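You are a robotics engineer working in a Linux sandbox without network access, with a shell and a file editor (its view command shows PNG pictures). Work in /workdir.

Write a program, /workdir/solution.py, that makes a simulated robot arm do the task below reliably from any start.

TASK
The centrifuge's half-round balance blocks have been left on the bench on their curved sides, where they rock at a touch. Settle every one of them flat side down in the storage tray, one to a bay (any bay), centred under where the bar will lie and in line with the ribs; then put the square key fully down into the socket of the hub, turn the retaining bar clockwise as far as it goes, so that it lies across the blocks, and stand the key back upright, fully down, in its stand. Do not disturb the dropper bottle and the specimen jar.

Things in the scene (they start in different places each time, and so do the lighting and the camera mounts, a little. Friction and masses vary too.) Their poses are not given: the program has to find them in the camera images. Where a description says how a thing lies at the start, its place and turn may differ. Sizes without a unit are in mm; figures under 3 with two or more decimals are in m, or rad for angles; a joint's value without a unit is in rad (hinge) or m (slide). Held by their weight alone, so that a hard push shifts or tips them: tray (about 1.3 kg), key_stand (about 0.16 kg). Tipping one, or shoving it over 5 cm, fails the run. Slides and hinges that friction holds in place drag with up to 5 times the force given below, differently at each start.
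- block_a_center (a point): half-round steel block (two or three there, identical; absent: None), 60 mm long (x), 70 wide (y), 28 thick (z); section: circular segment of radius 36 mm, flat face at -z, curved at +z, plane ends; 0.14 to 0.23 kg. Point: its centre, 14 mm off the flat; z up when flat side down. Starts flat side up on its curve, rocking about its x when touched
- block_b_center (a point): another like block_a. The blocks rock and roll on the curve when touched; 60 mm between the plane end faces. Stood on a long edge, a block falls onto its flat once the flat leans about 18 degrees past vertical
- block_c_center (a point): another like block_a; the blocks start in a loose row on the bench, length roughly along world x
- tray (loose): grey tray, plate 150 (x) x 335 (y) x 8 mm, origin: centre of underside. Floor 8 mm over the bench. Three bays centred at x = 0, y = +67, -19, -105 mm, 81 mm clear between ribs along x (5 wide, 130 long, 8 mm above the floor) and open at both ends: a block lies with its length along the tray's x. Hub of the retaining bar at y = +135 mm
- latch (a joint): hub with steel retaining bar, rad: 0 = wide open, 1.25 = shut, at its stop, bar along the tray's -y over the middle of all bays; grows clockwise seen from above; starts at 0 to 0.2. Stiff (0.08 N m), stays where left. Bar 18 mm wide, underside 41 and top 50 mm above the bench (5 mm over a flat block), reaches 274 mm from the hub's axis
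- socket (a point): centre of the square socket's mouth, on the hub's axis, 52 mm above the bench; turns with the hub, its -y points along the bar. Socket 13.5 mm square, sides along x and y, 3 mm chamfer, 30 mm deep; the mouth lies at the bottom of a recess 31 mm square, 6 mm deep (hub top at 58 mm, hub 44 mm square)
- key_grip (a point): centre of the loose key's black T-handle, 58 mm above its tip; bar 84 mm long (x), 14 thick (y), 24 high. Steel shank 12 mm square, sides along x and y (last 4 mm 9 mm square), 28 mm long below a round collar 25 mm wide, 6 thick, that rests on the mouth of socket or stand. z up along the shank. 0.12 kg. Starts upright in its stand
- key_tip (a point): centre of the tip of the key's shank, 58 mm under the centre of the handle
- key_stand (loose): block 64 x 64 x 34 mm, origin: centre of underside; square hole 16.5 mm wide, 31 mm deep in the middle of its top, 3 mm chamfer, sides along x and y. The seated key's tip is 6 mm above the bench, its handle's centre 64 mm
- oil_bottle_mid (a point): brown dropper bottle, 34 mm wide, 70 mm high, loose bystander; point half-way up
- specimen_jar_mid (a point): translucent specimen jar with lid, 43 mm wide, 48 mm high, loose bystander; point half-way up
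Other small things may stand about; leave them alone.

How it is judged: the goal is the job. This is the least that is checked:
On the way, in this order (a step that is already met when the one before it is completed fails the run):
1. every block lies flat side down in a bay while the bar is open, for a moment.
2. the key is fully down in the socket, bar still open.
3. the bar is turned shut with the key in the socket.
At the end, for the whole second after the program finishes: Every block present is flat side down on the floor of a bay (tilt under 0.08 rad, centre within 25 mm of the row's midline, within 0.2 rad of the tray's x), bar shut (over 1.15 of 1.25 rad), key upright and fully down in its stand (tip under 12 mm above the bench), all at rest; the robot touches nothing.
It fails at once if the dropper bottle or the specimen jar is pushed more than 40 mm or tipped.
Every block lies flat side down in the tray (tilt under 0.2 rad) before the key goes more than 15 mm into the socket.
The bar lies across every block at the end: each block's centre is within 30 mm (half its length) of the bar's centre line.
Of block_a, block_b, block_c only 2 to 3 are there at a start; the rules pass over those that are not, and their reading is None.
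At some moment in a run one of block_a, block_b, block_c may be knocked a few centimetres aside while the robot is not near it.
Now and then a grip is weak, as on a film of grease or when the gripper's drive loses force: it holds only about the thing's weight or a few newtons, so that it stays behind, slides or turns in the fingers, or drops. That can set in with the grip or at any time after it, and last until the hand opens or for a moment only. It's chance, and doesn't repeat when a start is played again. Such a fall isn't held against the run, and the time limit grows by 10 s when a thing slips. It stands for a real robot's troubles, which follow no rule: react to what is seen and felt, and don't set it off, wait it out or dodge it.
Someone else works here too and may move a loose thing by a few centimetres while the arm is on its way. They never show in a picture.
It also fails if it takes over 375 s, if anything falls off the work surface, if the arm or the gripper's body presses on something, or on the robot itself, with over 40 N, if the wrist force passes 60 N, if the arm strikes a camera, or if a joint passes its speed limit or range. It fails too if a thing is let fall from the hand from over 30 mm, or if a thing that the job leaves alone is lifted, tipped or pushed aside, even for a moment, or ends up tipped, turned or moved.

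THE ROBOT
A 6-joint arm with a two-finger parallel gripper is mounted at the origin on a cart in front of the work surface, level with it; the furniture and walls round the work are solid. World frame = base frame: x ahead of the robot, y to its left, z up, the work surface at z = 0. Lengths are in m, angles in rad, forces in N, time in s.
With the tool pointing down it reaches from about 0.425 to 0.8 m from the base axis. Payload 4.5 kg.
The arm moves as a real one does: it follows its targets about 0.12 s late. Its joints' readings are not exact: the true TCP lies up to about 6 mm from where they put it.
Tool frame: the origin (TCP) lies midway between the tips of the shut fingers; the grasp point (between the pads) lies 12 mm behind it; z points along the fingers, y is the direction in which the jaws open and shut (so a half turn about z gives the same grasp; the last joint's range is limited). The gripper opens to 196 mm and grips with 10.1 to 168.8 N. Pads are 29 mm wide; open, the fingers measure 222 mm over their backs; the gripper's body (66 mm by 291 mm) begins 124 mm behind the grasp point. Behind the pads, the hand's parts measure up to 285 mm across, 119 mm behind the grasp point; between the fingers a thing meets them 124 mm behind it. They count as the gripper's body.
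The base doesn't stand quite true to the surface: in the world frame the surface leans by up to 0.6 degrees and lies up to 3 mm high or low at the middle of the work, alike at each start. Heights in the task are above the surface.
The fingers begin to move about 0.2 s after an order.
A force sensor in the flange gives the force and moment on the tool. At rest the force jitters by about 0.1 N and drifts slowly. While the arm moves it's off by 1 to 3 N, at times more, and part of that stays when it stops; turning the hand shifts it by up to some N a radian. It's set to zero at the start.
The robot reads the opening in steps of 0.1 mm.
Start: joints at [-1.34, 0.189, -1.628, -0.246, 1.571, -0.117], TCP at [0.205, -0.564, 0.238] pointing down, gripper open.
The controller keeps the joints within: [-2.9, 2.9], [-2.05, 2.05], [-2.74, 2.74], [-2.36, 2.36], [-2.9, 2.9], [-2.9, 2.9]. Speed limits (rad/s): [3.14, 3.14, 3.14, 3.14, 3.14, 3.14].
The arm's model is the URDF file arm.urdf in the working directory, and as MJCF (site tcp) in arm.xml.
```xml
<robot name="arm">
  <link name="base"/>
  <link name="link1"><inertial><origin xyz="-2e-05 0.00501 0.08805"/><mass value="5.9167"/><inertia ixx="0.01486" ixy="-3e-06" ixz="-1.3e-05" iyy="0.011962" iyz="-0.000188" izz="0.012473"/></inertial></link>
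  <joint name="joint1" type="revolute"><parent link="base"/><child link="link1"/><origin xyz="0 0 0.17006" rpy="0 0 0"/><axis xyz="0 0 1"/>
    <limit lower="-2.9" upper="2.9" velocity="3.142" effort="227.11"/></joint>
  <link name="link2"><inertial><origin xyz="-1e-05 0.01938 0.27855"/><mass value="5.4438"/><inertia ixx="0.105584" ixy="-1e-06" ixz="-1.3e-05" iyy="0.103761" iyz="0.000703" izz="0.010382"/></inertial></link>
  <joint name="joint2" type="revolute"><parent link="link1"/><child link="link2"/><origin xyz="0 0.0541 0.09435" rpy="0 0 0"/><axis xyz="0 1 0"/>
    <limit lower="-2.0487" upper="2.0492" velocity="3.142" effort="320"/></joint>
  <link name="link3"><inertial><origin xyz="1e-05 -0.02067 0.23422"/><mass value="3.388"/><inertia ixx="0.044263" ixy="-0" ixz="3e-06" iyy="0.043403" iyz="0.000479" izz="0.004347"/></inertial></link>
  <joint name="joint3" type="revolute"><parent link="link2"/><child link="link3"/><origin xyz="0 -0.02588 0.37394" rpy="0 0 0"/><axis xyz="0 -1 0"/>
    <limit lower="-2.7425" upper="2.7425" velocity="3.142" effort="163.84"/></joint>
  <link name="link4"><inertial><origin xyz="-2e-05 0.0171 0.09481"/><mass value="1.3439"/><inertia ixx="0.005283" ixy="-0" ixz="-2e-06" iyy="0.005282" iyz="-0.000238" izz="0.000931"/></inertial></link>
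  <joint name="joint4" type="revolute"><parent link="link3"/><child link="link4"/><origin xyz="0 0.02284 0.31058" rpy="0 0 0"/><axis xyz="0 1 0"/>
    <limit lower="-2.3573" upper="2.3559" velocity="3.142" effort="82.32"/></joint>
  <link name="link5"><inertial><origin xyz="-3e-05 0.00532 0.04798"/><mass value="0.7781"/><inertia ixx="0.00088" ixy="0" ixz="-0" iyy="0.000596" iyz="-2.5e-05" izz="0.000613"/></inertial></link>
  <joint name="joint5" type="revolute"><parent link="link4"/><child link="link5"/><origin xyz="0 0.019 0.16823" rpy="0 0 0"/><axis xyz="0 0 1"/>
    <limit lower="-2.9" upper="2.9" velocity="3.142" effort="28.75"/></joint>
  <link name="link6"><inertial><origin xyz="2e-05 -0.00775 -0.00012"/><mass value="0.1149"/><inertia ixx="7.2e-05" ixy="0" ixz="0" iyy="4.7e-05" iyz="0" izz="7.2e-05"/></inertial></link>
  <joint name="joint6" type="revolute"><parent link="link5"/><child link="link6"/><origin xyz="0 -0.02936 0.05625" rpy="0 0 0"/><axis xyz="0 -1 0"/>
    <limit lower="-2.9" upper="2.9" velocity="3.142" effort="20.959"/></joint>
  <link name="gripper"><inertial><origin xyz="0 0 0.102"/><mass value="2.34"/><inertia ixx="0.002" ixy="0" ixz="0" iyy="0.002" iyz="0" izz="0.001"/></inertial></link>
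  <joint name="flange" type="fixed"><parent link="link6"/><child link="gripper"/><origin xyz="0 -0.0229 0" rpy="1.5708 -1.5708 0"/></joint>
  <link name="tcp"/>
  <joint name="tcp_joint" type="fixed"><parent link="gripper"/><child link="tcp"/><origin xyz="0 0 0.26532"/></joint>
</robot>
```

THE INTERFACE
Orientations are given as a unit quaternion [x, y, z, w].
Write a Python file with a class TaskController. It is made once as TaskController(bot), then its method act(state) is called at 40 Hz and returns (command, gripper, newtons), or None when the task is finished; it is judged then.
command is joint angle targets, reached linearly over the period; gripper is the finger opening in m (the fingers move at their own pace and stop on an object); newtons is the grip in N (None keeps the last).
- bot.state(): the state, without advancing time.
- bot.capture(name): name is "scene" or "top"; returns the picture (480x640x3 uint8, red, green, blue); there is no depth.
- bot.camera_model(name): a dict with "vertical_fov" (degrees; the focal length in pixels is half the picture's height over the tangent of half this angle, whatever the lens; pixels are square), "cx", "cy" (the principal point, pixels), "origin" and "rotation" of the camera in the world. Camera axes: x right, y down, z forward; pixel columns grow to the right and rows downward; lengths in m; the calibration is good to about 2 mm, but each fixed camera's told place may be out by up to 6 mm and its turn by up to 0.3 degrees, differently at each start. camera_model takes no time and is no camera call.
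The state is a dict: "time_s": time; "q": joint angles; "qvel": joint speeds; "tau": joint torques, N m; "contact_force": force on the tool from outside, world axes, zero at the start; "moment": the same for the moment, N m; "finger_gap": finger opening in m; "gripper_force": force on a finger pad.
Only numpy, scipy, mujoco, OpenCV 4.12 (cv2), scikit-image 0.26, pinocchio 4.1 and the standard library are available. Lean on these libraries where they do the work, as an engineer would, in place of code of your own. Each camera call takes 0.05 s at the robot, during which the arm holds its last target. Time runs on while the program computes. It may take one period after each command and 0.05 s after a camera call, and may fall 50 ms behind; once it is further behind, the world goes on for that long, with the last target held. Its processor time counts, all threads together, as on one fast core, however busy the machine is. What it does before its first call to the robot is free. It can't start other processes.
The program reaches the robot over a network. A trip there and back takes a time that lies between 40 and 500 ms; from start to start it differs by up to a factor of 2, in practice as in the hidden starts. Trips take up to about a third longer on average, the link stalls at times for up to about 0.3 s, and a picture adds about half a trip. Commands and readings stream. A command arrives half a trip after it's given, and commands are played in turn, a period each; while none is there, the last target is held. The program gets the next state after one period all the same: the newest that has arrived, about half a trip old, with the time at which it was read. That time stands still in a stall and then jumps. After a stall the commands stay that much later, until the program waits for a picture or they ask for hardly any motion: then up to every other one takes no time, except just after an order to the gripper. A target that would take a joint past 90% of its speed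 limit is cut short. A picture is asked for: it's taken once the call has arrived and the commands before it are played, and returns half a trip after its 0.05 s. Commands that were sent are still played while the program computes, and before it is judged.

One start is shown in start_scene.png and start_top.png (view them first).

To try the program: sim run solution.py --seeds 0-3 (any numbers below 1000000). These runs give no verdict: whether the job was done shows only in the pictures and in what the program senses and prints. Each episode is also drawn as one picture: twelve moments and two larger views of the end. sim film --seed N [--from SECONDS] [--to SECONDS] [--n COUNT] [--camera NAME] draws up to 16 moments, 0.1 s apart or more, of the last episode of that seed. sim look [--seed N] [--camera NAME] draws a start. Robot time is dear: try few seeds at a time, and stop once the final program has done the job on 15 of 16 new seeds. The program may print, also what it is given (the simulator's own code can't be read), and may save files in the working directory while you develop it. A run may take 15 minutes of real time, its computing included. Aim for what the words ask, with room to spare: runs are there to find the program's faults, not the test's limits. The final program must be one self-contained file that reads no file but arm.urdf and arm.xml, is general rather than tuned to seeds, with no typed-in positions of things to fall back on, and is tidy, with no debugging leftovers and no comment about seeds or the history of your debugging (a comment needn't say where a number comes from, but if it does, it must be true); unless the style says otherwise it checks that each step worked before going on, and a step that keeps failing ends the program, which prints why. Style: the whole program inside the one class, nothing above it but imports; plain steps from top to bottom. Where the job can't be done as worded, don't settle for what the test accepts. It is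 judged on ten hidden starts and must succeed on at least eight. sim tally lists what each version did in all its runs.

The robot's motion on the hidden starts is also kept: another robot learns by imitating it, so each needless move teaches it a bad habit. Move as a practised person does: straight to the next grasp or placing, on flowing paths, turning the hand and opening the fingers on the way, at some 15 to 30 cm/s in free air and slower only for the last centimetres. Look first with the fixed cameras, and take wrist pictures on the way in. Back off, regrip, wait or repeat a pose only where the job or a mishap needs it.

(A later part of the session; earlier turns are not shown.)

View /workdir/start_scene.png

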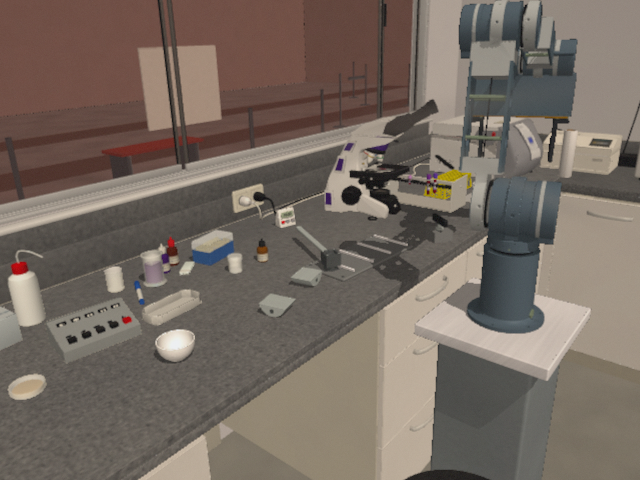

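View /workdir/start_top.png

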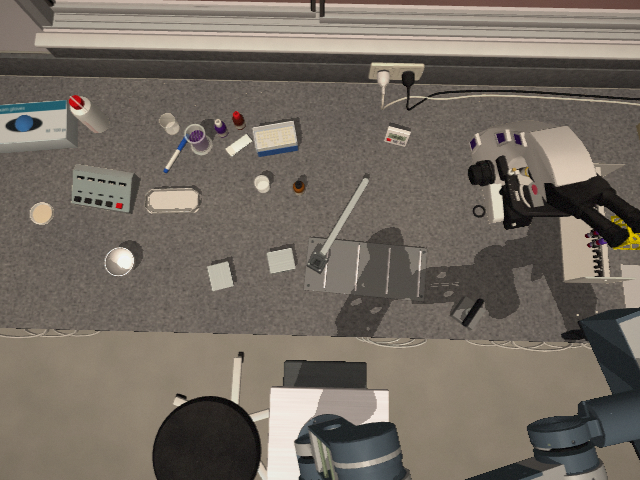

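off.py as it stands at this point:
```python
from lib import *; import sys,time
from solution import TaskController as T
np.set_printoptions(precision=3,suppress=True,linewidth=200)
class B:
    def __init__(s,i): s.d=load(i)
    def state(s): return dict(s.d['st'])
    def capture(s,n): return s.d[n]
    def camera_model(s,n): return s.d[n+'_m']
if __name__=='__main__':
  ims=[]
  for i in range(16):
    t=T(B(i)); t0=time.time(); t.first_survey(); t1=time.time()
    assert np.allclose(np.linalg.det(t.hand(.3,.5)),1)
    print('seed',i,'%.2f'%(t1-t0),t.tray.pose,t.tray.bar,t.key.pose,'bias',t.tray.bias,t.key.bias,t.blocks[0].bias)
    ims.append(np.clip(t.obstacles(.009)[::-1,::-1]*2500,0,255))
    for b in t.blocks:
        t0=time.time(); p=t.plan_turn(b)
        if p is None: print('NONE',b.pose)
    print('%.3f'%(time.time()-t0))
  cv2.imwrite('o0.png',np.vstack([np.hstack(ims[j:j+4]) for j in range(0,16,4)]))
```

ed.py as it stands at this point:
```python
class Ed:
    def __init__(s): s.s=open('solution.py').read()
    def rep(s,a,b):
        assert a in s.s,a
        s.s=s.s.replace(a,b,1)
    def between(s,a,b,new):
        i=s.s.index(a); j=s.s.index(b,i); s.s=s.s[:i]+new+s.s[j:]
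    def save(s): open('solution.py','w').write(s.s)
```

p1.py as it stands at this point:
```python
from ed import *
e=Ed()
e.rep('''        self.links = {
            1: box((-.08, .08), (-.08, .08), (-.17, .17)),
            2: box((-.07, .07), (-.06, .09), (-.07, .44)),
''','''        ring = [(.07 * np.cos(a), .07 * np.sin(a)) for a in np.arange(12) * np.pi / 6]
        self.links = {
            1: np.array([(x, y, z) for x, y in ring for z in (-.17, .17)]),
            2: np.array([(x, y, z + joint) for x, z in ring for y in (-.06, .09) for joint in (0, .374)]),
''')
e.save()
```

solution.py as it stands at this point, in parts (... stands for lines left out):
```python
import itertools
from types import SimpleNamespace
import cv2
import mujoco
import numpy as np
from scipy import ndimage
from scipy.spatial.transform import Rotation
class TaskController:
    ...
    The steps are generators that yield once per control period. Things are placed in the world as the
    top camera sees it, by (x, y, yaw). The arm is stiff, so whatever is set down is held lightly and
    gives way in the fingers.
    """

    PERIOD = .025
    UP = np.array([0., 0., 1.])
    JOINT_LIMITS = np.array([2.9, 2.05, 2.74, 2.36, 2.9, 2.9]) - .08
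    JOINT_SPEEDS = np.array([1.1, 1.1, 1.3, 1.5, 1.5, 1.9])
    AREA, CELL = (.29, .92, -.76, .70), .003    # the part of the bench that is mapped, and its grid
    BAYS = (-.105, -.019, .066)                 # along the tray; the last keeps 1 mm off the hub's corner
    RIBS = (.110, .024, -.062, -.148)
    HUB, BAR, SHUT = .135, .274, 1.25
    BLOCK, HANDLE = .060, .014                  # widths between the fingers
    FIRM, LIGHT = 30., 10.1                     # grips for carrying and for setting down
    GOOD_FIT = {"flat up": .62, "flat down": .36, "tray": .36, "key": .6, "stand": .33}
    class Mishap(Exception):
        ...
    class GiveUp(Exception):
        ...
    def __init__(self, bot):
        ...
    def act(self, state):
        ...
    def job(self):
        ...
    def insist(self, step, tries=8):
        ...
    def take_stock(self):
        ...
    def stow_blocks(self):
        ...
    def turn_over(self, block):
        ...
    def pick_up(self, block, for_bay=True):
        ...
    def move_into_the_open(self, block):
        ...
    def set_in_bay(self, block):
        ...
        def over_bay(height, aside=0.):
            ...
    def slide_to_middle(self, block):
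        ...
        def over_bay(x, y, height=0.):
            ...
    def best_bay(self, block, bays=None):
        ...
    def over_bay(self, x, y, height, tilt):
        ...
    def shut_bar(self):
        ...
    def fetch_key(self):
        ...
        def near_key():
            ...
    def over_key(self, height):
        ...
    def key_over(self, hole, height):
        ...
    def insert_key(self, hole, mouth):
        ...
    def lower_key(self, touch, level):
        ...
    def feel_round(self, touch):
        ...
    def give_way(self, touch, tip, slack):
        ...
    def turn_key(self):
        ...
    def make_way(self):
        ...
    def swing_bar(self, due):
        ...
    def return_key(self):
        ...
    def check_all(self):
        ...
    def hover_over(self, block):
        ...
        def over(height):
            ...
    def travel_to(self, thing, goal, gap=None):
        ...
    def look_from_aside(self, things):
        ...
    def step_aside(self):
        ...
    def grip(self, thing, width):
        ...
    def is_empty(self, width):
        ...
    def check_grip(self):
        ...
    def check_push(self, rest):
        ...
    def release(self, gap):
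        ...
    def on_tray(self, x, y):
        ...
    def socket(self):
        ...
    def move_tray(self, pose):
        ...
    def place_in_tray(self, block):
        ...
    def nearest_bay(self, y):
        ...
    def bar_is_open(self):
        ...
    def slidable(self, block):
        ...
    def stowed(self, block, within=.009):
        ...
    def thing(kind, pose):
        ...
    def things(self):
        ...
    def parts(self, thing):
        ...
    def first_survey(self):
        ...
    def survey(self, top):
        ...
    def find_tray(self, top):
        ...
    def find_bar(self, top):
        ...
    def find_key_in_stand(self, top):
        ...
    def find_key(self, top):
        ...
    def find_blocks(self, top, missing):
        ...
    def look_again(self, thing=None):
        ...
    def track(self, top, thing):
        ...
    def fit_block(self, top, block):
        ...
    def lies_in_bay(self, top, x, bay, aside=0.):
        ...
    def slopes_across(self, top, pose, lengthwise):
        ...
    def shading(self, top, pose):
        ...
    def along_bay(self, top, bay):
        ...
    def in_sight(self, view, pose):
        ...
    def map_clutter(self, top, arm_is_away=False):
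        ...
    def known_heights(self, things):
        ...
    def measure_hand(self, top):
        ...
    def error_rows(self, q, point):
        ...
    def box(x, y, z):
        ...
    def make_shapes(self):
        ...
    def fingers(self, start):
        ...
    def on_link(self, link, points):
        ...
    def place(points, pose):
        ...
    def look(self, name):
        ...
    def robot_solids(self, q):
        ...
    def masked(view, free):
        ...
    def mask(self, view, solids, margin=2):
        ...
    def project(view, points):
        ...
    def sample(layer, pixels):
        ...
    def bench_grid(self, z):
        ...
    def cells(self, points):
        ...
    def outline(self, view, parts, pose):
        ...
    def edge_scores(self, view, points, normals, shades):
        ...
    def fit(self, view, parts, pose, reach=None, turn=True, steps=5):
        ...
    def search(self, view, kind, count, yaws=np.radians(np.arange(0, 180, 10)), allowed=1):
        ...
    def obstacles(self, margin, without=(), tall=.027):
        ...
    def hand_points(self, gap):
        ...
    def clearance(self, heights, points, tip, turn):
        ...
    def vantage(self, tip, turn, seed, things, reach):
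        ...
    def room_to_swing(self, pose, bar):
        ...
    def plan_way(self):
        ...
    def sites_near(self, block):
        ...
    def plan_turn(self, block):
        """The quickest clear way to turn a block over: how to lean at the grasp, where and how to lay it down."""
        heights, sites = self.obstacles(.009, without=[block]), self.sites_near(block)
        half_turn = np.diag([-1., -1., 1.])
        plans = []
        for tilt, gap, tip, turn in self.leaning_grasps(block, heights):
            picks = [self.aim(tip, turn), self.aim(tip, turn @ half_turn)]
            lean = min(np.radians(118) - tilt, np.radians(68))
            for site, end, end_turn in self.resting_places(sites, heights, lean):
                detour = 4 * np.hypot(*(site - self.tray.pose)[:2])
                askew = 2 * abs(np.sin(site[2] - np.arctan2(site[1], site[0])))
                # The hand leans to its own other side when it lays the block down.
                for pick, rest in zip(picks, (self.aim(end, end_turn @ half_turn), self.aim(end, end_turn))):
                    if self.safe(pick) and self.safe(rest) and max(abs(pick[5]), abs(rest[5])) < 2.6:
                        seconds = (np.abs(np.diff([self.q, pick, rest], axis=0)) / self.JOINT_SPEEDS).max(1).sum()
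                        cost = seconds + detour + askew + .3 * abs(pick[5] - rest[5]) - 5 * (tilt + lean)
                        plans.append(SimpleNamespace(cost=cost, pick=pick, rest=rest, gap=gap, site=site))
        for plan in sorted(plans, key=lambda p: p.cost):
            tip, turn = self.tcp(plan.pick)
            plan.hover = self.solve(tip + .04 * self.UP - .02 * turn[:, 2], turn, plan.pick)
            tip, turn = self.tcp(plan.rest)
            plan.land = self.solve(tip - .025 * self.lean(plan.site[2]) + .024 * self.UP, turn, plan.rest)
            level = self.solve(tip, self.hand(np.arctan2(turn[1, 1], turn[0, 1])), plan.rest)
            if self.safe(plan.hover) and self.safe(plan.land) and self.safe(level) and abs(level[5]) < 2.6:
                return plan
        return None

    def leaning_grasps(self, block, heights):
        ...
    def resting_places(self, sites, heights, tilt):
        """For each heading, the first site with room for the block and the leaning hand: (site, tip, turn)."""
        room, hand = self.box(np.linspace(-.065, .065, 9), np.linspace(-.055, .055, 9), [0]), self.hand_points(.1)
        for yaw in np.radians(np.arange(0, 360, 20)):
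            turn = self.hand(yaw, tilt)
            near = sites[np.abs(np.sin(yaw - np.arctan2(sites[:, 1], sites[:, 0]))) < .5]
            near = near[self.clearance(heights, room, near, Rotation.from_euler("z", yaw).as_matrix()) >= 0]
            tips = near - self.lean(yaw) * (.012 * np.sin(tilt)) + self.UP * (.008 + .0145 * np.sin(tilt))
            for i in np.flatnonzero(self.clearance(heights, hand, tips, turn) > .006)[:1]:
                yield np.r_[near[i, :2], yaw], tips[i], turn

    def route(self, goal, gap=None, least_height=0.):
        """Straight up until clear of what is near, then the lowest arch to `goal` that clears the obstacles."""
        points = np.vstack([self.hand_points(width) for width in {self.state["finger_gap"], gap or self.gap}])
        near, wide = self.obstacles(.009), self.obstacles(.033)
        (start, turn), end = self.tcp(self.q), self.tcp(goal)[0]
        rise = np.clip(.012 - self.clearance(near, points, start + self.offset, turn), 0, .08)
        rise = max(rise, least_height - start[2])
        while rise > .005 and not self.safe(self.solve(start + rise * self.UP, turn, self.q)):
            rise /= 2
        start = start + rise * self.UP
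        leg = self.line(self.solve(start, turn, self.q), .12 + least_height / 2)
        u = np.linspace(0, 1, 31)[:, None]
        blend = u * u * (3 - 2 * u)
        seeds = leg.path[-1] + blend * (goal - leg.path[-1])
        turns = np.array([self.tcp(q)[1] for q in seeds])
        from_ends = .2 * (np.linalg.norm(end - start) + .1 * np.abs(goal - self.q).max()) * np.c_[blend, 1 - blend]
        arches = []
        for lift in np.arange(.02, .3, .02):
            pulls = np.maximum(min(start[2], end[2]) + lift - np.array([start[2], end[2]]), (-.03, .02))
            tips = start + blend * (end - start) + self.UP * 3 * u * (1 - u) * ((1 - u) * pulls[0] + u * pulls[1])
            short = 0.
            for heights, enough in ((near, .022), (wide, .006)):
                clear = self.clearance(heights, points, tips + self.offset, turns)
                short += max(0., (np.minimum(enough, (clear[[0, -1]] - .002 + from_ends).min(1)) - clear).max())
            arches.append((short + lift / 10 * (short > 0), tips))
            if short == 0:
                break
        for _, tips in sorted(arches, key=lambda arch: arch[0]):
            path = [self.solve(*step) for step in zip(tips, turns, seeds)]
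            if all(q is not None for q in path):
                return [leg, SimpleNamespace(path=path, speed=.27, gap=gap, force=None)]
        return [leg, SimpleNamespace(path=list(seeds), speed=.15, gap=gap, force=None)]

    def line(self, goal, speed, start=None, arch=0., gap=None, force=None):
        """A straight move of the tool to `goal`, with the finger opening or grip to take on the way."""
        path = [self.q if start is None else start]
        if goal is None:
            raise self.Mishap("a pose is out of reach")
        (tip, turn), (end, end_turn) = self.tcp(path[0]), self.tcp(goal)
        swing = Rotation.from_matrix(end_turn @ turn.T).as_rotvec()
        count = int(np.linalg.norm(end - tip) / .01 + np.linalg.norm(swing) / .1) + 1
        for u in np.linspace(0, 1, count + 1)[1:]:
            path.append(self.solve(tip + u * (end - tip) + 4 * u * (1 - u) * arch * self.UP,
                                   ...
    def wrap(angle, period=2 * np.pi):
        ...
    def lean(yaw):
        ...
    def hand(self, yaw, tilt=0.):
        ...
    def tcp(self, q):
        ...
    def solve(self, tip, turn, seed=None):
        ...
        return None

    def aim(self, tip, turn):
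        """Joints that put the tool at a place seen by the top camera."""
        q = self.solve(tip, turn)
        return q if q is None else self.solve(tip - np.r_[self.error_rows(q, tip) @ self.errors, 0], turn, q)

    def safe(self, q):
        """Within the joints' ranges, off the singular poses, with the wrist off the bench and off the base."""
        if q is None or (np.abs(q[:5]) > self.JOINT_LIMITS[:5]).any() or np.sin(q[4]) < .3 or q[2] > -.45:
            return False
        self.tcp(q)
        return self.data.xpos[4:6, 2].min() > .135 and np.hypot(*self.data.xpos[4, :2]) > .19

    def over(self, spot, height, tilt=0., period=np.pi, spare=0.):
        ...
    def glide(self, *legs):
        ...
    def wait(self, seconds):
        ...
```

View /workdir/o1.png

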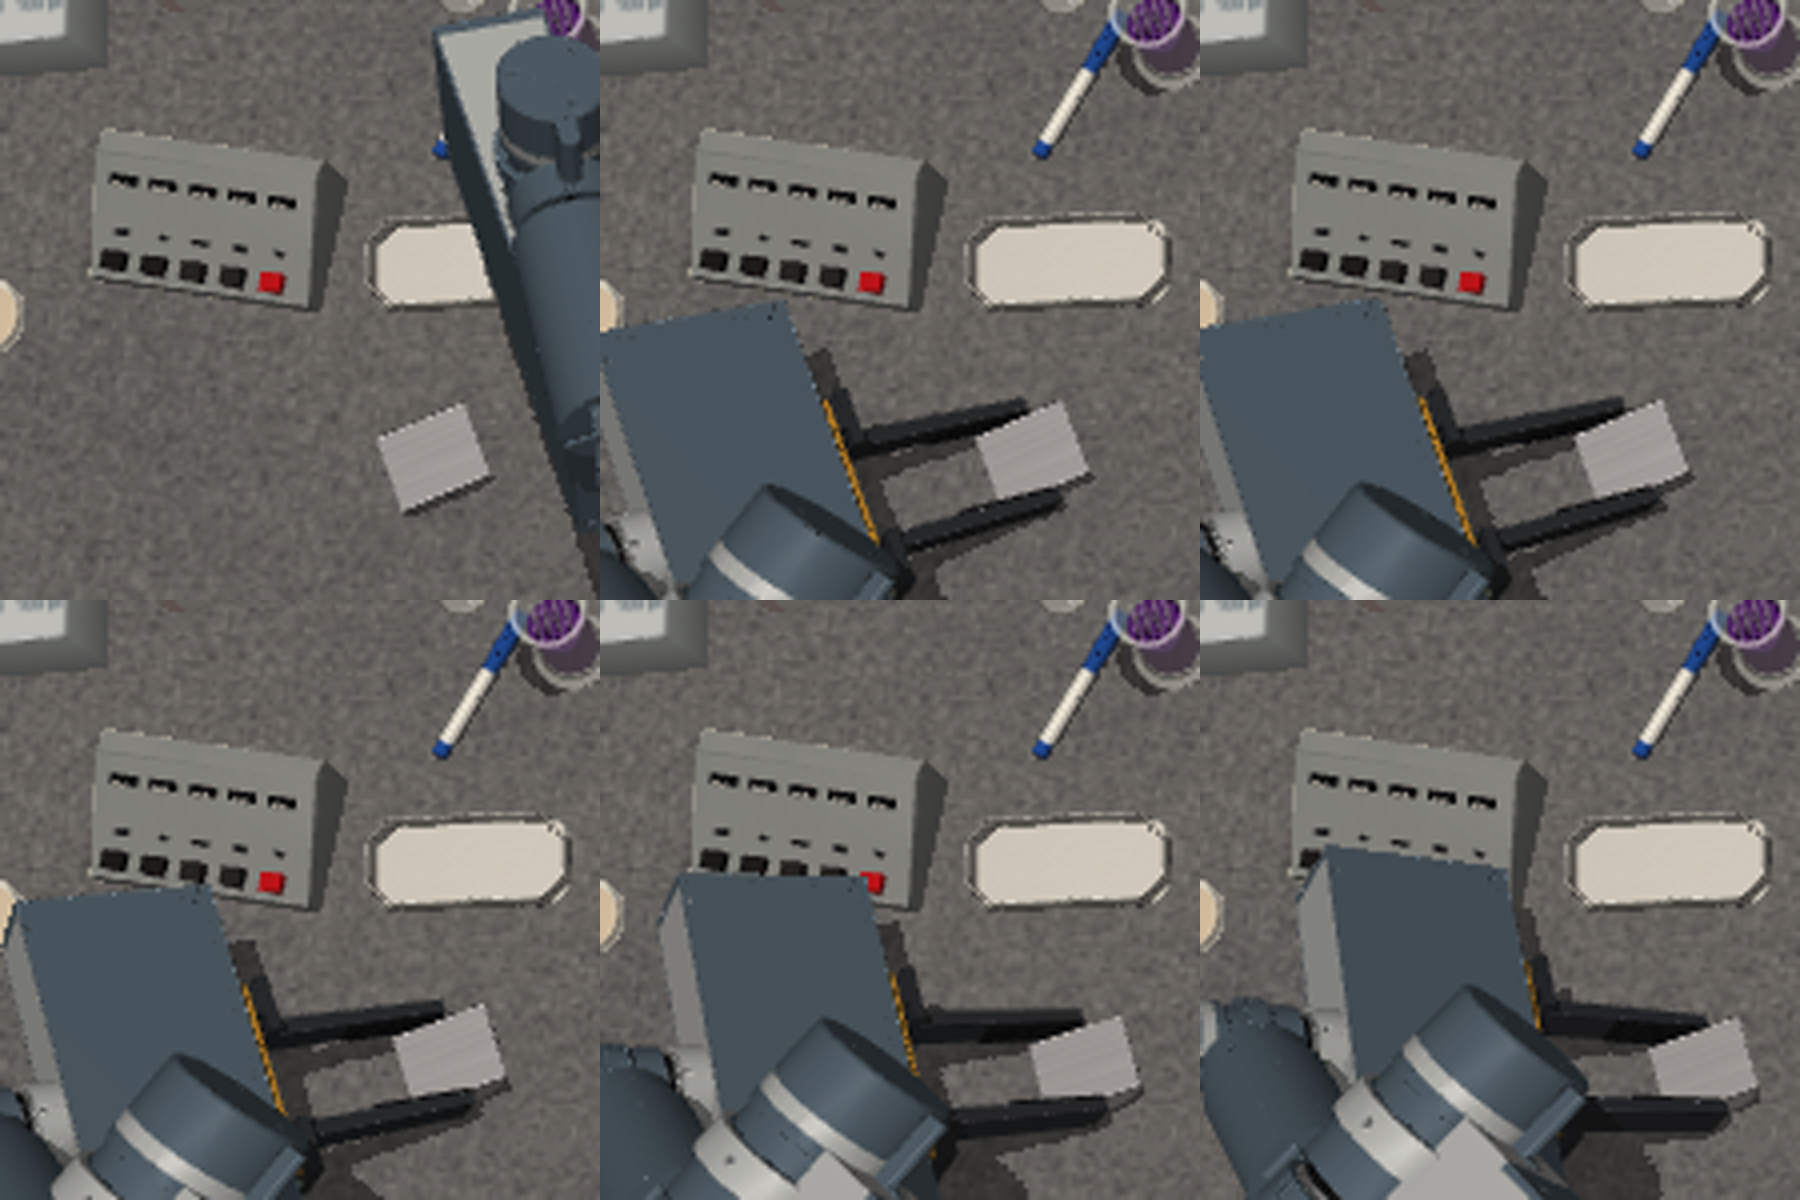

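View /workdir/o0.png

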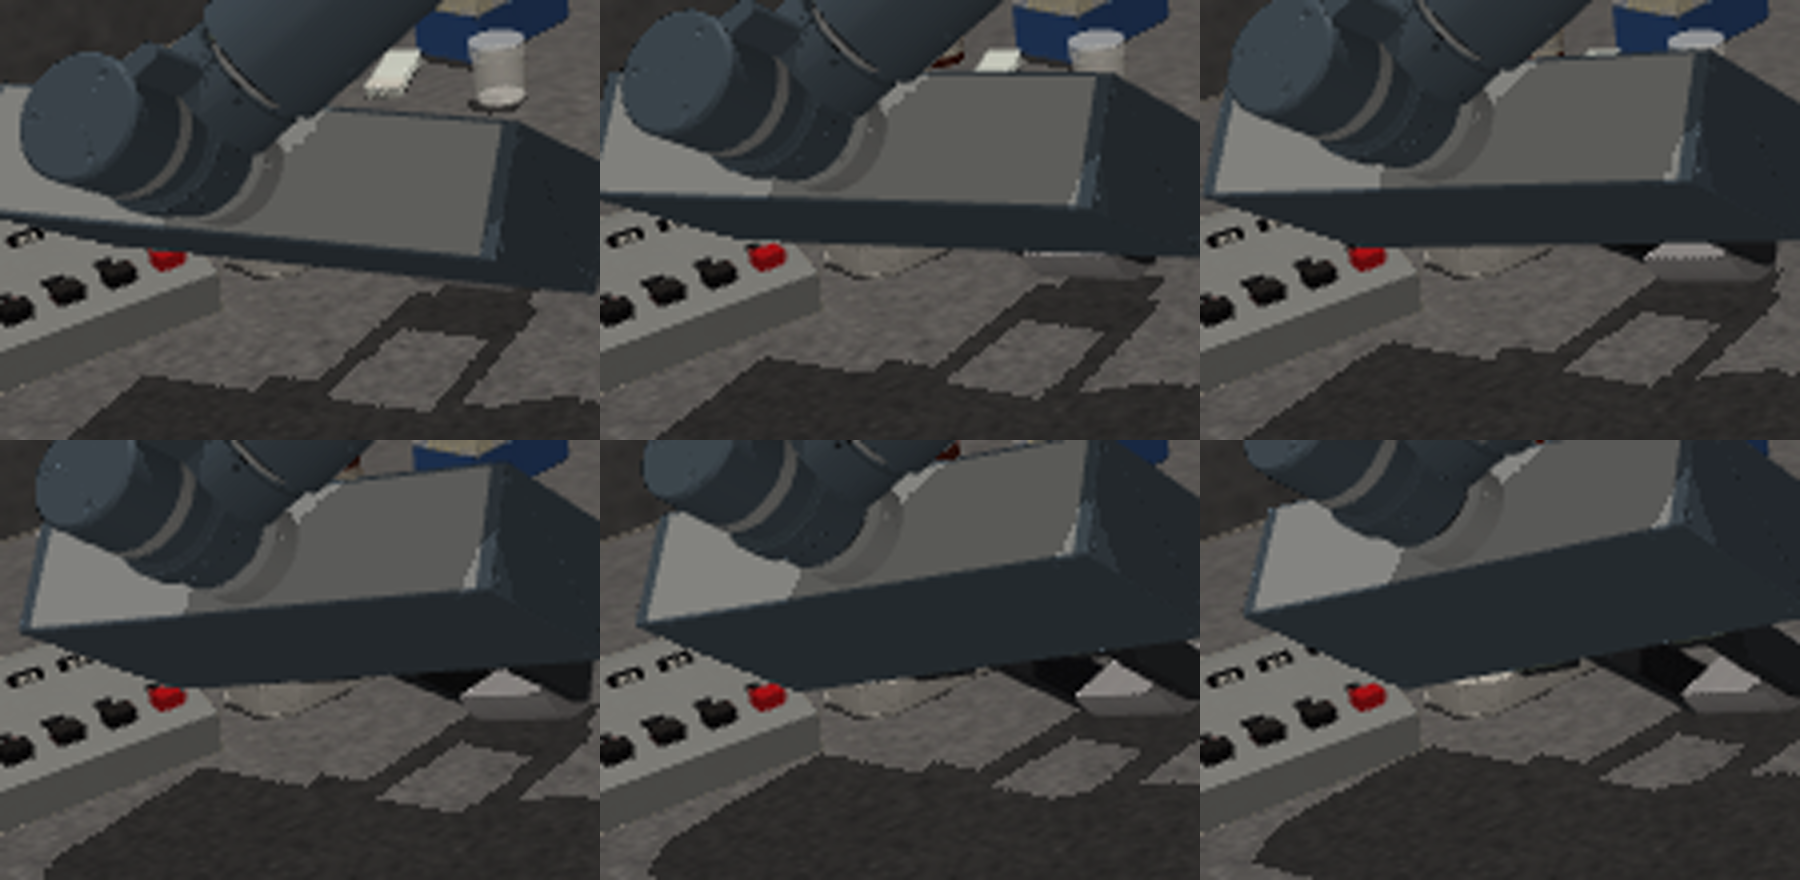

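```bash
cd /workdir && cat probe.py; ls data | wc -l
```

```text
import numpy as np, cv2, pickle, time, os
class TaskController:
    def __init__(s,bot):
        s.bot=bot; s.n=0
        st=bot.state()
        d={}
        for c in ('scene','top'):
            d[c]=bot.capture(c); d[c+'_m']=bot.camera_model(c)
        d['top2']=bot.capture('top')
        d['st']=st
        f='data/t%d.pkl'%int(d['top_m']['origin'][0]*1e8)
        pickle.dump(d,open(f,'wb')); print('FILE',f, bot.state()['time_s'], np.round(d['top_m']['origin'],3), round(d['top_m']['vertical_fov'],2), np.round(d['scene_m']['origin'],3))
    def act(s,st):
        return None
16
```

```bash
cd /workdir && sim run probe.py --seeds 200-215 > o.txt; awk '/^seed [0-9]+:/{s=$2; gsub(":","",s)} /FILE/{system("mv " $2 " data/s" s ".pkl")}' o.txt; ls data | wc -l; cat > t13.py <<'E'
from off import *
t=T(B(202)); t.first_survey(); print([b.pose for b in t.blocks])
blk=max(t.blocks,key=lambda b:b.pose[1]); t.blocks=[blk]
for dx,dy,da in ((0,0,0),(.01,0,.1),(0,.01,.1),(-.01,.01,-.1),(.01,.01,0)):
  for j6 in (-2,0,2):
    p0=blk.pose.copy(); blk.pose=p0+(dx,dy,da); t.held=None
    t.q=t.aim(np.r_[.58,.3,.13],t.hand(0)); t.q[5]=j6; t.state['finger_gap']=.06; t.gap=.0587
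    p=t.plan_turn(blk); t.q=p.pick; t.held=blk; blk.width=.06
    legs=t.route(p.land); z=[t.tcp(q)[0][2] for l in legs for q in l.path]
    print(blk.pose,p.pick,p.rest,legs[1].speed,'rise %.3f'%(t.tcp(legs[0].path[-1])[0][2]-z[0]),np.array(z[::4]))
    blk.pose=p0
E
python3 t13.py
```

```text
32
[array([0.611, 0.119, 1.171]), array([0.501, 0.471, 0.399])]
[0.501 0.471 0.399] [ 0.966  1.107 -0.768  0.35   0.808 -0.733] [ 0.106  0.855 -1.33   0.217  2.403 -2.548] 0.15 rise 0.027 [ 0.02   0.047  0.033  0.003 -0.022 -0.026 -0.008  0.02   0.042]
[0.501 0.471 0.399] [ 0.966  1.107 -0.768  0.35   0.808 -0.733] [ 0.106  0.855 -1.33   0.217  2.403 -2.548] 0.15 rise 0.027 [ 0.02   0.047  0.033  0.003 -0.022 -0.026 -0.008  0.02   0.042]
[0.501 0.471 0.399] [ 0.966  1.107 -0.768  0.35   0.808  2.408] [ 0.106  0.855 -1.33   0.217  2.403  0.594] 0.15 rise 0.027 [ 0.02   0.047  0.033  0.003 -0.022 -0.026 -0.008  0.02   0.042]
[0.511 0.471 0.499] [ 0.972  1.039 -0.962  0.146  0.753 -0.843] [ 0.105  0.877 -1.282  0.244  2.402 -2.549] 0.15 rise 0.027 [ 0.02   0.047  0.031 -0.002 -0.03  -0.034 -0.014  0.018  0.041]
[0.511 0.471 0.499] [ 0.972  1.039 -0.962  0.146  0.753 -0.843] [ 0.105  0.877 -1.282  0.244  2.402 -2.549] 0.15 rise 0.027 [ 0.02   0.047  0.031 -0.002 -0.03  -0.034 -0.014  0.018  0.041]
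[0.511 0.471 0.499] [ 0.972  1.039 -0.962  0.146  0.753  2.298] [ 0.105  0.877 -1.282  0.244  2.402  0.592] 0.15 rise 0.027 [ 0.02   0.047  0.031 -0.002 -0.03  -0.034 -0.014  0.018  0.041]
[0.501 0.481 0.499] [ 0.989  1.053 -0.922  0.187  0.763 -0.822] [ 0.12   0.858 -1.329  0.203  2.414 -2.533] 0.15 rise 0.027 [ 0.02   0.047  0.031 -0.002 -0.03  -0.034 -0.013  0.018  0.041]
[0.501 0.481 0.499] [ 0.989  1.053 -0.922  0.187  0.763 -0.822] [ 0.12   0.858 -1.329  0.203  2.414 -2.533] 0.15 rise 0.027 [ 0.02   0.047  0.031 -0.002 -0.03  -0.034 -0.013  0.018  0.041]
[0.501 0.481 0.499] [ 0.989  1.053 -0.922  0.187  0.763  2.32 ] [ 0.12   0.858 -1.329  0.203  2.413  0.608] 0.15 rise 0.027 [ 0.02   0.047  0.031 -0.002 -0.03  -0.034 -0.013  0.018  0.041]
[0.491 0.481 0.299] [ 0.322  0.834 -1.941 -1.229  2.408 -1.537] [ 0.109  0.907 -1.253  0.353  2.451  0.511] 0.27 rise 0.027 [0.019 0.045 0.066 0.081 0.089 0.09  0.085 0.074 0.057]
[0.491 0.481 0.299] [ 0.322  0.834 -1.941 -1.229  2.408 -1.537] [ 0.109  0.907 -1.253  0.353  2.451  0.511] 0.27 rise 0.027 [0.019 0.045 0.066 0.081 0.089 0.09  0.085 0.074 0.057]
[0.491 0.481 0.299] [ 0.943  1.084 -0.76   0.315  0.934  2.413] [ 0.109  0.907 -1.253  0.353  2.451  0.511] 0.15 rise 0.027 [ 0.019  0.045  0.032  0.003 -0.018 -0.019 -0.001  0.025  0.043]
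[0.511 0.481 0.399] [ 0.313  0.818 -1.79  -0.942  2.404 -1.699] [ 1.012  0.985 -1.262 -0.024  0.491 -0.857] 0.27 rise 0.027 [0.019 0.045 0.052 0.057 0.06  0.06  0.059 0.055 0.049]
[0.511 0.481 0.399] [ 0.313  0.818 -1.79  -0.942  2.404  1.442] [ 1.012  0.985 -1.262 -0.024  0.491  2.285] 0.27 rise 0.027 [0.019 0.045 0.052 0.057 0.06  0.06  0.059 0.055 0.049]
[0.511 0.481 0.399] [ 0.313  0.818 -1.79  -0.942  2.404  1.442] [ 1.012  0.985 -1.262 -0.024  0.491  2.285] 0.27 rise 0.027 [0.019 0.045 0.052 0.057 0.06  0.06  0.059 0.055 0.049]
```

```bash
cd /workdir && cat > p1.py <<'E'
from ed import *
e=Ed()
e.between("    def route(self","    def line(",'''    def route(self, goal, gap=None, least_height=0.):
        """Straight up until clear of what is near, then the lowest arch to `goal` that clears the obstacles."""
        points = np.vstack([self.hand_points(width) for width in {self.state["finger_gap"], gap or self.gap}])
        near, wide = self.obstacles(.009), self.obstacles(.033)
        (start, turn), end = self.tcp(self.q), self.tcp(goal)[0]
        rise = np.clip(.012 - self.clearance(near, points, start + self.offset, turn), 0, .08)
        higher = np.r_[start[:2], max(start[2] + rise, least_height)]
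        start = higher if self.safe(self.solve(higher, turn, self.q)) else start + rise * self.UP
        leg = self.line(self.solve(start, turn, self.q), .12 + least_height / 2)

        u = np.linspace(0, 1, 31)[:, None]
        blend = u * u * (3 - 2 * u)
        seeds = leg.path[-1] + blend * (goal - leg.path[-1])
        swung, turns = map(np.array, zip(*map(self.tcp, seeds)))
        straight = start + blend * (end - start)
        from_ends = .2 * (np.linalg.norm(end - start) + .1 * np.abs(goal - self.q).max()) * np.c_[blend, 1 - blend]

        def arch(base, lift):
            """The arch's lack of clearance, and its points."""
            pulls = np.maximum(min(start[2], end[2]) + lift - np.array([start[2], end[2]]), (-.03, .02))
            tips = base + self.UP * 3 * u * (1 - u) * ((1 - u) * pulls[0] + u * pulls[1])
            lack = 0.
            for heights, enough in ((near, .022), (wide, .006)):
                clear = self.clearance(heights, points, tips + self.offset, turns)
                lack += max(0., (np.minimum(enough, (clear[[0, -1]] - .002 + from_ends).min(1)) - clear).max())
            return lack, tips

        # Where the straight way is out of reach, the hand follows the swing of the joints.
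        for allowed in (0., .005, .01, .02):
            for base in (straight, np.c_[swung[:, :2], straight[:, 2]]):
                arches = (arch(base, lift) for lift in np.arange(.02, .3, .02))
                tips = next((tips for lack, tips in arches if lack <= allowed), [])
                path = [self.solve(*step) for step in zip(tips, turns, seeds)]
                if path and all(q is not None for q in path):
                    return [leg, SimpleNamespace(path=path, speed=.27, gap=gap, force=None)]
        raise self.Mishap("there is no clear way for the hand")

''')
e.save()
E
python3 p1.py; cat > t14.py <<'E'
from off import *
rng=np.random.default_rng(int(sys.argv[1]) if len(sys.argv)>1 else 0)
def go(t,name,goal,**k):
    t0=time.time()
    try: legs=t.route(goal,**k)
    except t.Mishap as m: print('   FAIL',name,m,t.tcp(t.q)[0],t.tcp(goal)[0]); t.q=goal; return
    dt=time.time()-t0; P=[q for l in legs for q in l.path]
    F=[t.tcp(q) for q in P]; tips=np.array([f[0] for f in F]); R_=np.array([f[1] for f in F])
    c=t.clearance(t.obstacles(.003),t.hand_points(k.get('gap') or t.gap),tips,R_)[len(legs[0].path):]
    w=min((t.tcp(q),t.data.xpos[4:6,2].min())[1] for q in P)
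    jump=np.abs(np.diff(legs[1].path,axis=0)).max(); L=np.linalg.norm(np.diff(tips,axis=0),axis=1).sum()/max(np.linalg.norm(tips[-1]-tips[0]),.1)
    if c.min()<.006 or jump>.3 or w<.12 or dt>.1 or L>2.6 or tips[:,2].max()>.27: print('   ',name,'clear %.3f jump %.2f wrist %.2f dt %.2f L %.1f top %.2f'%(c.min(),jump,w,dt,L,tips[:,2].max()))
    t.q=goal
def gap(t,g): t.gap=g; t.state['finger_gap']=g
for i in [*range(16),*range(200,216)]:
    t=T(B(i)); t.first_survey(); print('seed',i,len(t.blocks))
    for b in t.blocks: b.pose=b.pose+rng.normal(0,1,3)*(.008,.015,.15)*(rng.random()<.5)
    todo=sorted(t.blocks,key=lambda b:np.hypot(*(b.pose-t.tray.pose)[:2]))
    while todo:
        b=next((b for b in todo if t.plan_turn(b)),None)
        if b is None: print('    no plan'); break
        todo=[x for x in todo if x is not b]; p=t.plan_turn(b)
        go(t,'hover',p.hover,gap=p.gap); gap(t,p.gap)
        q=t.q; go(t,'aside',t.vantage(np.r_[t.tcp(q)[0][:2],.13],t.tcp(q)[1],q,[b],.3)); t.q=q
        h=t.home.copy(); h[0]=np.copysign(h[0],q[0]); h[5]=q[5]; go(t,'home',h,least_height=.17)
        t.q=p.pick; t.held=b; b.width=.06; b.grasp=t.q; gap(t,.06)
        go(t,'land',p.land); t.held=None; b.kind,b.pose='flat down',p.site; t.q=p.rest; gap(t,.1)
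        q=t.q; go(t,'aside2',t.vantage(np.r_[t.tcp(q)[0][:2],.13],t.tcp(q)[1],q,[b],.3)); t.q=q
        h=t.home.copy(); h[0]=np.copysign(h[0],q[0]); h[5]=q[5]; go(t,'home2',h,least_height=.17); t.q=q
        b.tilt=t.best_bay(b)[1]; b.hold=.011+.0145*abs(np.sin(b.tilt)); t.q=t.over(b.pose,b.hold,b.tilt); t.held=b; b.grasp=t.q; gap(t,.06)
        bay=t.best_bay(b)[0]; go(t,'bay',t.over_bay(0,bay,b.hold+.062,b.tilt)); t.q=t.over_bay(0,bay,b.hold,b.tilt)
        t.held=None; b.pose,b.floor,b.between_ribs=t.on_tray(0,bay),.008,True; gap(t,.084)
    o=t.over_key(.092); go(t,'key',t.vantage(*t.tcp(o),o,t.blocks,.07),gap=.05); t.q=t.over_key(.058); k=t.key; t.held=k; k.width=.014; k.hold=.052; k.grasp=t.q; gap(t,.014)
    go(t,'socket',t.key_over(t.socket(),.075)); t.q=t.key_over(t.socket(),.024); t.q[5]+=t.tray.bar+.1; t.tray.bar=0
    go(t,'stand',t.key_over(t.stand.pose,.05)); t.q=t.key_over(t.stand.pose,.006); t.held=None; gap(t,.05)
    q=t.q; v=t.vantage(np.r_[t.tcp(q)[0][:2],.13],t.tcp(q)[1],q,[*t.blocks,k],.3)
    if v is q: print('    no final vantage')
    go(t,'end',v)
E
python3 t14.py 2>&1 | tr '\n' '|' | sed 's/|seed/ seed/g' | tr '|' '\n'
```

```text
seed 0 2 seed 1 2
    hover clear 0.058 jump 0.31 wrist 0.21 dt 0.01 L 1.0 top 0.24
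    no plan seed 2 2 seed 3 2 seed 4 3 seed 5 2 seed 6 2
    land clear 0.009 jump 0.11 wrist 0.19 dt 0.01 L 3.3 top 0.20 seed 7 2 seed 8 2 seed 9 3 seed 10 3 seed 11 2 seed 12 3
    no plan seed 13 3 seed 14 2 seed 15 2 seed 200 3 seed 201 2
    no plan seed 202 2 seed 203 3 seed 204 2 seed 205 3
    land clear 0.009 jump 0.09 wrist 0.23 dt 0.02 L 3.1 top 0.09 seed 206 3 seed 207 2 seed 208 3
    no plan seed 209 3 seed 210 2 seed 211 2
    land clear -0.004 jump 0.09 wrist 0.14 dt 0.01 L 1.5 top 0.09 seed 212 2 seed 213 3 seed 214 3 seed 215 3
```

```bash
cd /workdir && sed -i 's/^    t.q=goal$/    if c.min()<.006 or jump>.3: print(np.round(c*1e3),tips[[0,-1]],np.array(P)[::4],[b.pose for b in t.blocks],t.tray.pose)\n    t.q=goal/' t14.py && python3 t14.py 2>&1 | grep -v "^seed" | head -60; for s in 1 2; do python3 t14.py $s | grep -E "FAIL|clear|no final" ; done
```

```text
    hover clear 0.058 jump 0.31 wrist 0.21 dt 0.01 L 1.0 top 0.24
[238. 234. 230. 226. 221. 215. 209. 202. 196. 188. 181. 174. 166. 159. 151.  75. 136.  96. 122. 115. 108. 102.  83.  63.  58.  81.  77.  73.  69.  66.  64.] [[ 0.204 -0.564  0.238]
 [ 0.512  0.43   0.073]] [[-1.34   0.189 -1.629 -0.246  1.571 -0.117]
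 [-1.33   0.162 -1.692 -0.288  1.574 -0.134]
 [-1.253 -0.043 -2.019 -0.46   1.605 -0.247]
 [-1.067 -0.367 -2.418 -0.61   1.669 -0.384]
 [-0.664 -0.623 -2.727 -0.771  1.728 -0.377]
 [-0.092 -0.033 -2.91  -1.69   1.719 -0.224]
 [ 0.273  0.547 -2.694 -2.165  1.739 -0.235]
 [ 0.423  0.742 -2.389 -2.115  1.807 -0.343]
 [ 0.464  0.826 -2.249 -2.077  1.845 -0.398]] [array([0.517, 0.437, 2.513]), array([0.519, 0.239, 1.378])] [ 0.64  -0.087  0.176]
    no plan
    land clear 0.009 jump 0.11 wrist 0.19 dt 0.01 L 3.3 top 0.20
    no plan
    no plan
    land clear 0.009 jump 0.09 wrist 0.23 dt 0.02 L 3.1 top 0.09
    no plan
    land clear -0.004 jump 0.09 wrist 0.14 dt 0.01 L 1.5 top 0.09
[12. 18. 23. 27. 31. 35. 38. 41. 44. 47. 50. 53. 57. 60. 58. 55. 52. 49. 46. 43. 40. 38. 36. 34. 31. 29. 26. 17.  5. -4.  9.] [[0.566 0.362 0.017]
 [0.586 0.293 0.045]] [[ 0.481  1.047 -2.169 -2.273  1.536  0.049]
 [ 0.481  0.966 -2.198 -2.22   1.536  0.049]
 [ 0.504  0.848 -2.206 -2.066  1.477 -0.01 ]
 [ 0.561  0.704 -2.154 -1.752  1.326 -0.164]
 [ 0.633  0.623 -2.033 -1.38   1.125 -0.381]
 [ 0.703  0.633 -1.893 -1.058  0.906 -0.631]
 [ 0.758  0.698 -1.799 -0.85   0.696 -0.884]
 [ 0.793  0.779 -1.771 -0.775  0.52  -1.108]
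 [ 0.808  0.857 -1.778 -0.802  0.414 -1.258]] [array([ 0.493, -0.383,  0.058]), array([0.563, 0.36 , 1.992])] [ 0.487 -0.278  0.058]
    land clear 0.009 jump 0.09 wrist 0.23 dt 0.02 L 3.1 top 0.09
    land clear -0.011 jump 0.10 wrist 0.19 dt 0.01 L 1.2 top 0.06
    hover clear 0.067 jump 0.36 wrist 0.20 dt 0.01 L 1.0 top 0.24
    land clear -0.003 jump 0.12 wrist 0.14 dt 0.01 L 1.1 top 0.06
    land clear 0.009 jump 0.09 wrist 0.23 dt 0.02 L 2.9 top 0.09
    hover clear 0.061 jump 0.08 wrist 0.32 dt 0.02 L 1.2 top 0.31
```

```bash
cd /workdir && cat > p1.py <<'E'
from ed import *
e=Ed()
e.rep("if path and all(q is not None for q in path):","if path and all(map(self.possible, path)):")
e.between("    def safe(self","    def over(",'''    def possible(self, q, margin=0.):
        """Within the joints' ranges, with the wrist away from the base."""
        if q is None or (np.abs(q[:5]) > self.JOINT_LIMITS[:5] - margin).any():
            return False
        self.tcp(q)
        return np.hypot(*self.data.xpos[4, :2]) > .15 + margin

    def safe(self, q):
        """Possible with room to spare, off the singular poses, and with the wrist well off the bench."""
        return self.possible(q, .04) and np.sin(q[4]) > .3 and q[2] < -.45 and self.data.xpos[4:6, 2].min() > .135

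''')
e.rep("2.36, 2.9, 2.9]) - .08","2.36, 2.9, 2.9]) - .04")
e.rep('''            if self.safe(plan.hover) and self.safe(plan.land) and self.safe(level) and abs(level[5]) < 2.6:
                return plan
''','''            if not (all(map(self.safe, (plan.hover, plan.land, level))) and abs(level[5]) < 2.6):
                continue
            if all(self.clearance(heights, self.hand_points(plan.gap), *self.tcp(q)) > .006
                   for q in (plan.hover, plan.land)):
                return plan
''')
e.save()
E
python3 p1.py; sed -i 's/^    if c.min()<.006 or jump>.3: print(np.round.*$//' t14.py; for s in 0 1 2 3; do python3 t14.py $s | tr '\n' '|' | sed 's/|seed/ seed/g' | tr '|' '\n' | sed -E 's/(seed [0-9]+ [23] )+(seed [0-9]+ [23])$/\2/' ; done; python3 - <<'E'
from off import *
for i in range(200,216):
    t=T(B(i)); t.first_survey(); p=t.plan_way()
    print(i,[t.plan_turn(b) is not None for b in t.blocks],'%.3f'%t.room_to_swing(t.tray.pose,t.tray.bar),p-t.tray.pose,'%.3f'%t.room_to_swing(p,t.tray.bar))
E
```

```text
seed 1 2
    no plan seed 6 2
    land clear 0.009 jump 0.11 wrist 0.19 dt 0.01 L 3.3 top 0.20 seed 12 3
    no plan seed 201 2
    no plan seed 205 3
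    land clear 0.009 jump 0.09 wrist 0.23 dt 0.01 L 3.1 top 0.09 seed 208 3
    no plan seed 214 3
    no plan seed 215 3
seed 1 2
    no plan seed 13 3
    no plan seed 201 2
    no plan seed 205 3
    land clear 0.009 jump 0.09 wrist 0.23 dt 0.02 L 3.1 top 0.09 seed 215 3
seed 1 2
   FAIL hover there is no clear way for the hand [ 0.204 -0.564  0.238] [0.521 0.439 0.081]
    no plan seed 4 3
    home clear 0.034 jump 0.08 wrist 0.20 dt 0.01 L 1.3 top 0.27 seed 6 2
    no plan seed 13 3
    no plan seed 201 2
    no plan seed 204 2
    land clear 0.009 jump 0.09 wrist 0.21 dt 0.02 L 2.8 top 0.09 seed 211 2
    no plan seed 212 2
    hover clear 0.061 jump 0.08 wrist 0.32 dt 0.02 L 1.2 top 0.31 seed 214 3
    no plan seed 215 3
seed 1 2
    no plan seed 6 2
    no plan seed 13 3
    no plan seed 201 2
    no plan seed 202 2
    hover clear 0.060 jump 0.08 wrist 0.29 dt 0.03 L 1.3 top 0.30
    no plan seed 203 3
    land clear 0.009 jump 0.10 wrist 0.18 dt 0.01 L 2.7 top 0.15 seed 205 3
    land clear 0.009 jump 0.08 wrist 0.23 dt 0.02 L 3.2 top 0.11 seed 211 2
    land clear 0.009 jump 0.12 wrist 0.15 dt 0.01 L 3.1 top 0.18 seed 214 3
    no plan seed 215 3
    no plan
200 [True, True, True] 0.019 [0. 0. 0.] 0.019
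201 [False, True] 0.019 [0. 0. 0.] 0.019
202 [True, True] 0.074 [0. 0. 0.] 0.074
203 [True, True, True] 0.010 [0. 0. 0.] 0.010
204 [True, True] -0.022 [-0.005  0.021  0.054] 0.003
205 [True, True, True] 0.065 [0. 0. 0.] 0.065
206 [True, True, True] 0.021 [0. 0. 0.] 0.021
207 [True, True] 0.102 [0. 0. 0.] 0.102
208 [True, True, True] 0.045 [0. 0. 0.] 0.045
209 [True, True, True] 0.021 [0. 0. 0.] 0.021
210 [True, True] 0.022 [0. 0. 0.] 0.022
211 [True, False] 0.062 [0. 0. 0.] 0.062
212 [True, True] 0.044 [0. 0. 0.] 0.044
213 [True, True, True] 0.035 [0. 0. 0.] 0.035
214 [True, True, False] 0.045 [0. 0. 0.] 0.045
215 [True, True, True] 0.096 [0. 0. 0.] 0.096
```

```bash
cd /workdir && cat > p1.py <<'E'
from ed import *
e=Ed()
e.rep('''            if not (all(map(self.safe, (plan.hover, plan.land, level))) and abs(level[5]) < 2.6):
                continue
            if all(self.clearance(heights, self.hand_points(plan.gap), *self.tcp(q)) > .006
                   for q in (plan.hover, plan.land)):
                return plan
''','''            if all(map(self.safe, (plan.hover, plan.land, level))) and abs(level[5]) < 2.6:
                return plan
''')
e.rep("plan.land = self.solve(tip - .025 * self.lean(plan.site[2]) + .024 * self.UP, turn, plan.rest)","plan.land = self.solve(tip + self.run_up(plan.site[2]), turn, plan.rest)")
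e.rep('''            for i in np.flatnonzero(self.clearance(heights, hand, tips, turn) > .006)[:1]:
                yield np.r_[near[i, :2], yaw], tips[i], turn
''','''            clear = np.minimum(*(self.clearance(heights, hand, tips + up, turn) for up in (0, self.run_up(yaw))))
            for i in np.flatnonzero(clear > .006)[:1]:
                yield np.r_[near[i, :2], yaw], tips[i], turn

    def run_up(self, yaw):
        """From where the hand comes in to lay a block down."""
        return .024 * self.UP - .025 * self.lean(yaw)
''')
e.between("        def arch(base, lift):","        raise self.Mishap(\"there is no clear way",'''        def arches(base):
            for lift in np.arange(.02, .3, .02):
                pulls = np.maximum(min(start[2], end[2]) + lift - np.array([start[2], end[2]]), (-.03, .02))
                yield base + self.UP * 3 * u * (1 - u) * ((1 - u) * pulls[0] + u * pulls[1])

        def lack_of_room(tips):
            lack = 0.
            for heights, enough in ((near, .022), (wide, .006)):
                clear = self.clearance(heights, points, tips + self.offset, turns)
                lack += max(0., (np.minimum(enough, (clear[[0, -1]] - .002 + from_ends).min(1)) - clear).max())
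            return lack

        # Where the straight way is out of reach, the hand follows the swing of the joints.
        for allowed in (0., .005, .01, .02):
            for ways in (arches(straight), arches(np.c_[swung[:, :2], straight[:, 2]]), [swung]):
                tips = next((tips for tips in ways if lack_of_room(tips) <= allowed), [])
                path = [self.solve(*step) for step in zip(tips, turns, seeds)]
                if path and all(map(self.possible, path)):
                    return [leg, SimpleNamespace(path=path, speed=.27, gap=gap, force=None)]
''')
e.save()
E
python3 p1.py; for s in 0 1 2 3 4 5 6 7; do python3 t14.py $s | awk '/^seed/{s=$2;next}{print s,$0}' | grep -v "clear 0.009" | tr '\n' ';'; echo; done
```

```text
1     no plan;12     no plan;201     no plan;208     no plan;
1     no plan;13     no plan;201     no plan;
1    FAIL hover there is no clear way for the hand [ 0.204 -0.564  0.238] [0.521 0.439 0.081];1     no plan;4     home clear 0.034 jump 0.08 wrist 0.20 dt 0.01 L 1.3 top 0.27;6     no plan;13     no plan;201     no plan;211     no plan;212     hover clear 0.061 jump 0.08 wrist 0.32 dt 0.02 L 1.2 top 0.31;
1     no plan;6     no plan;13     no plan;201     no plan;202     hover clear 0.060 jump 0.08 wrist 0.29 dt 0.03 L 1.3 top 0.30;202     no plan;215     no plan;
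9     no plan;13     no plan;14     no plan;201     no plan;203    FAIL hover there is no clear way for the hand [ 0.204 -0.564  0.238] [0.577 0.108 0.073];211     no plan;214     no plan;
0     no plan;1     no plan;6     no plan;201     no plan;203     no plan;215     no plan;
1     no plan;7    FAIL hover there is no clear way for the hand [ 0.204 -0.564  0.238] [0.584 0.134 0.073];12     no plan;201     no plan;
1     no plan;6     no plan;13     no plan;201     no plan;211     no plan;
```

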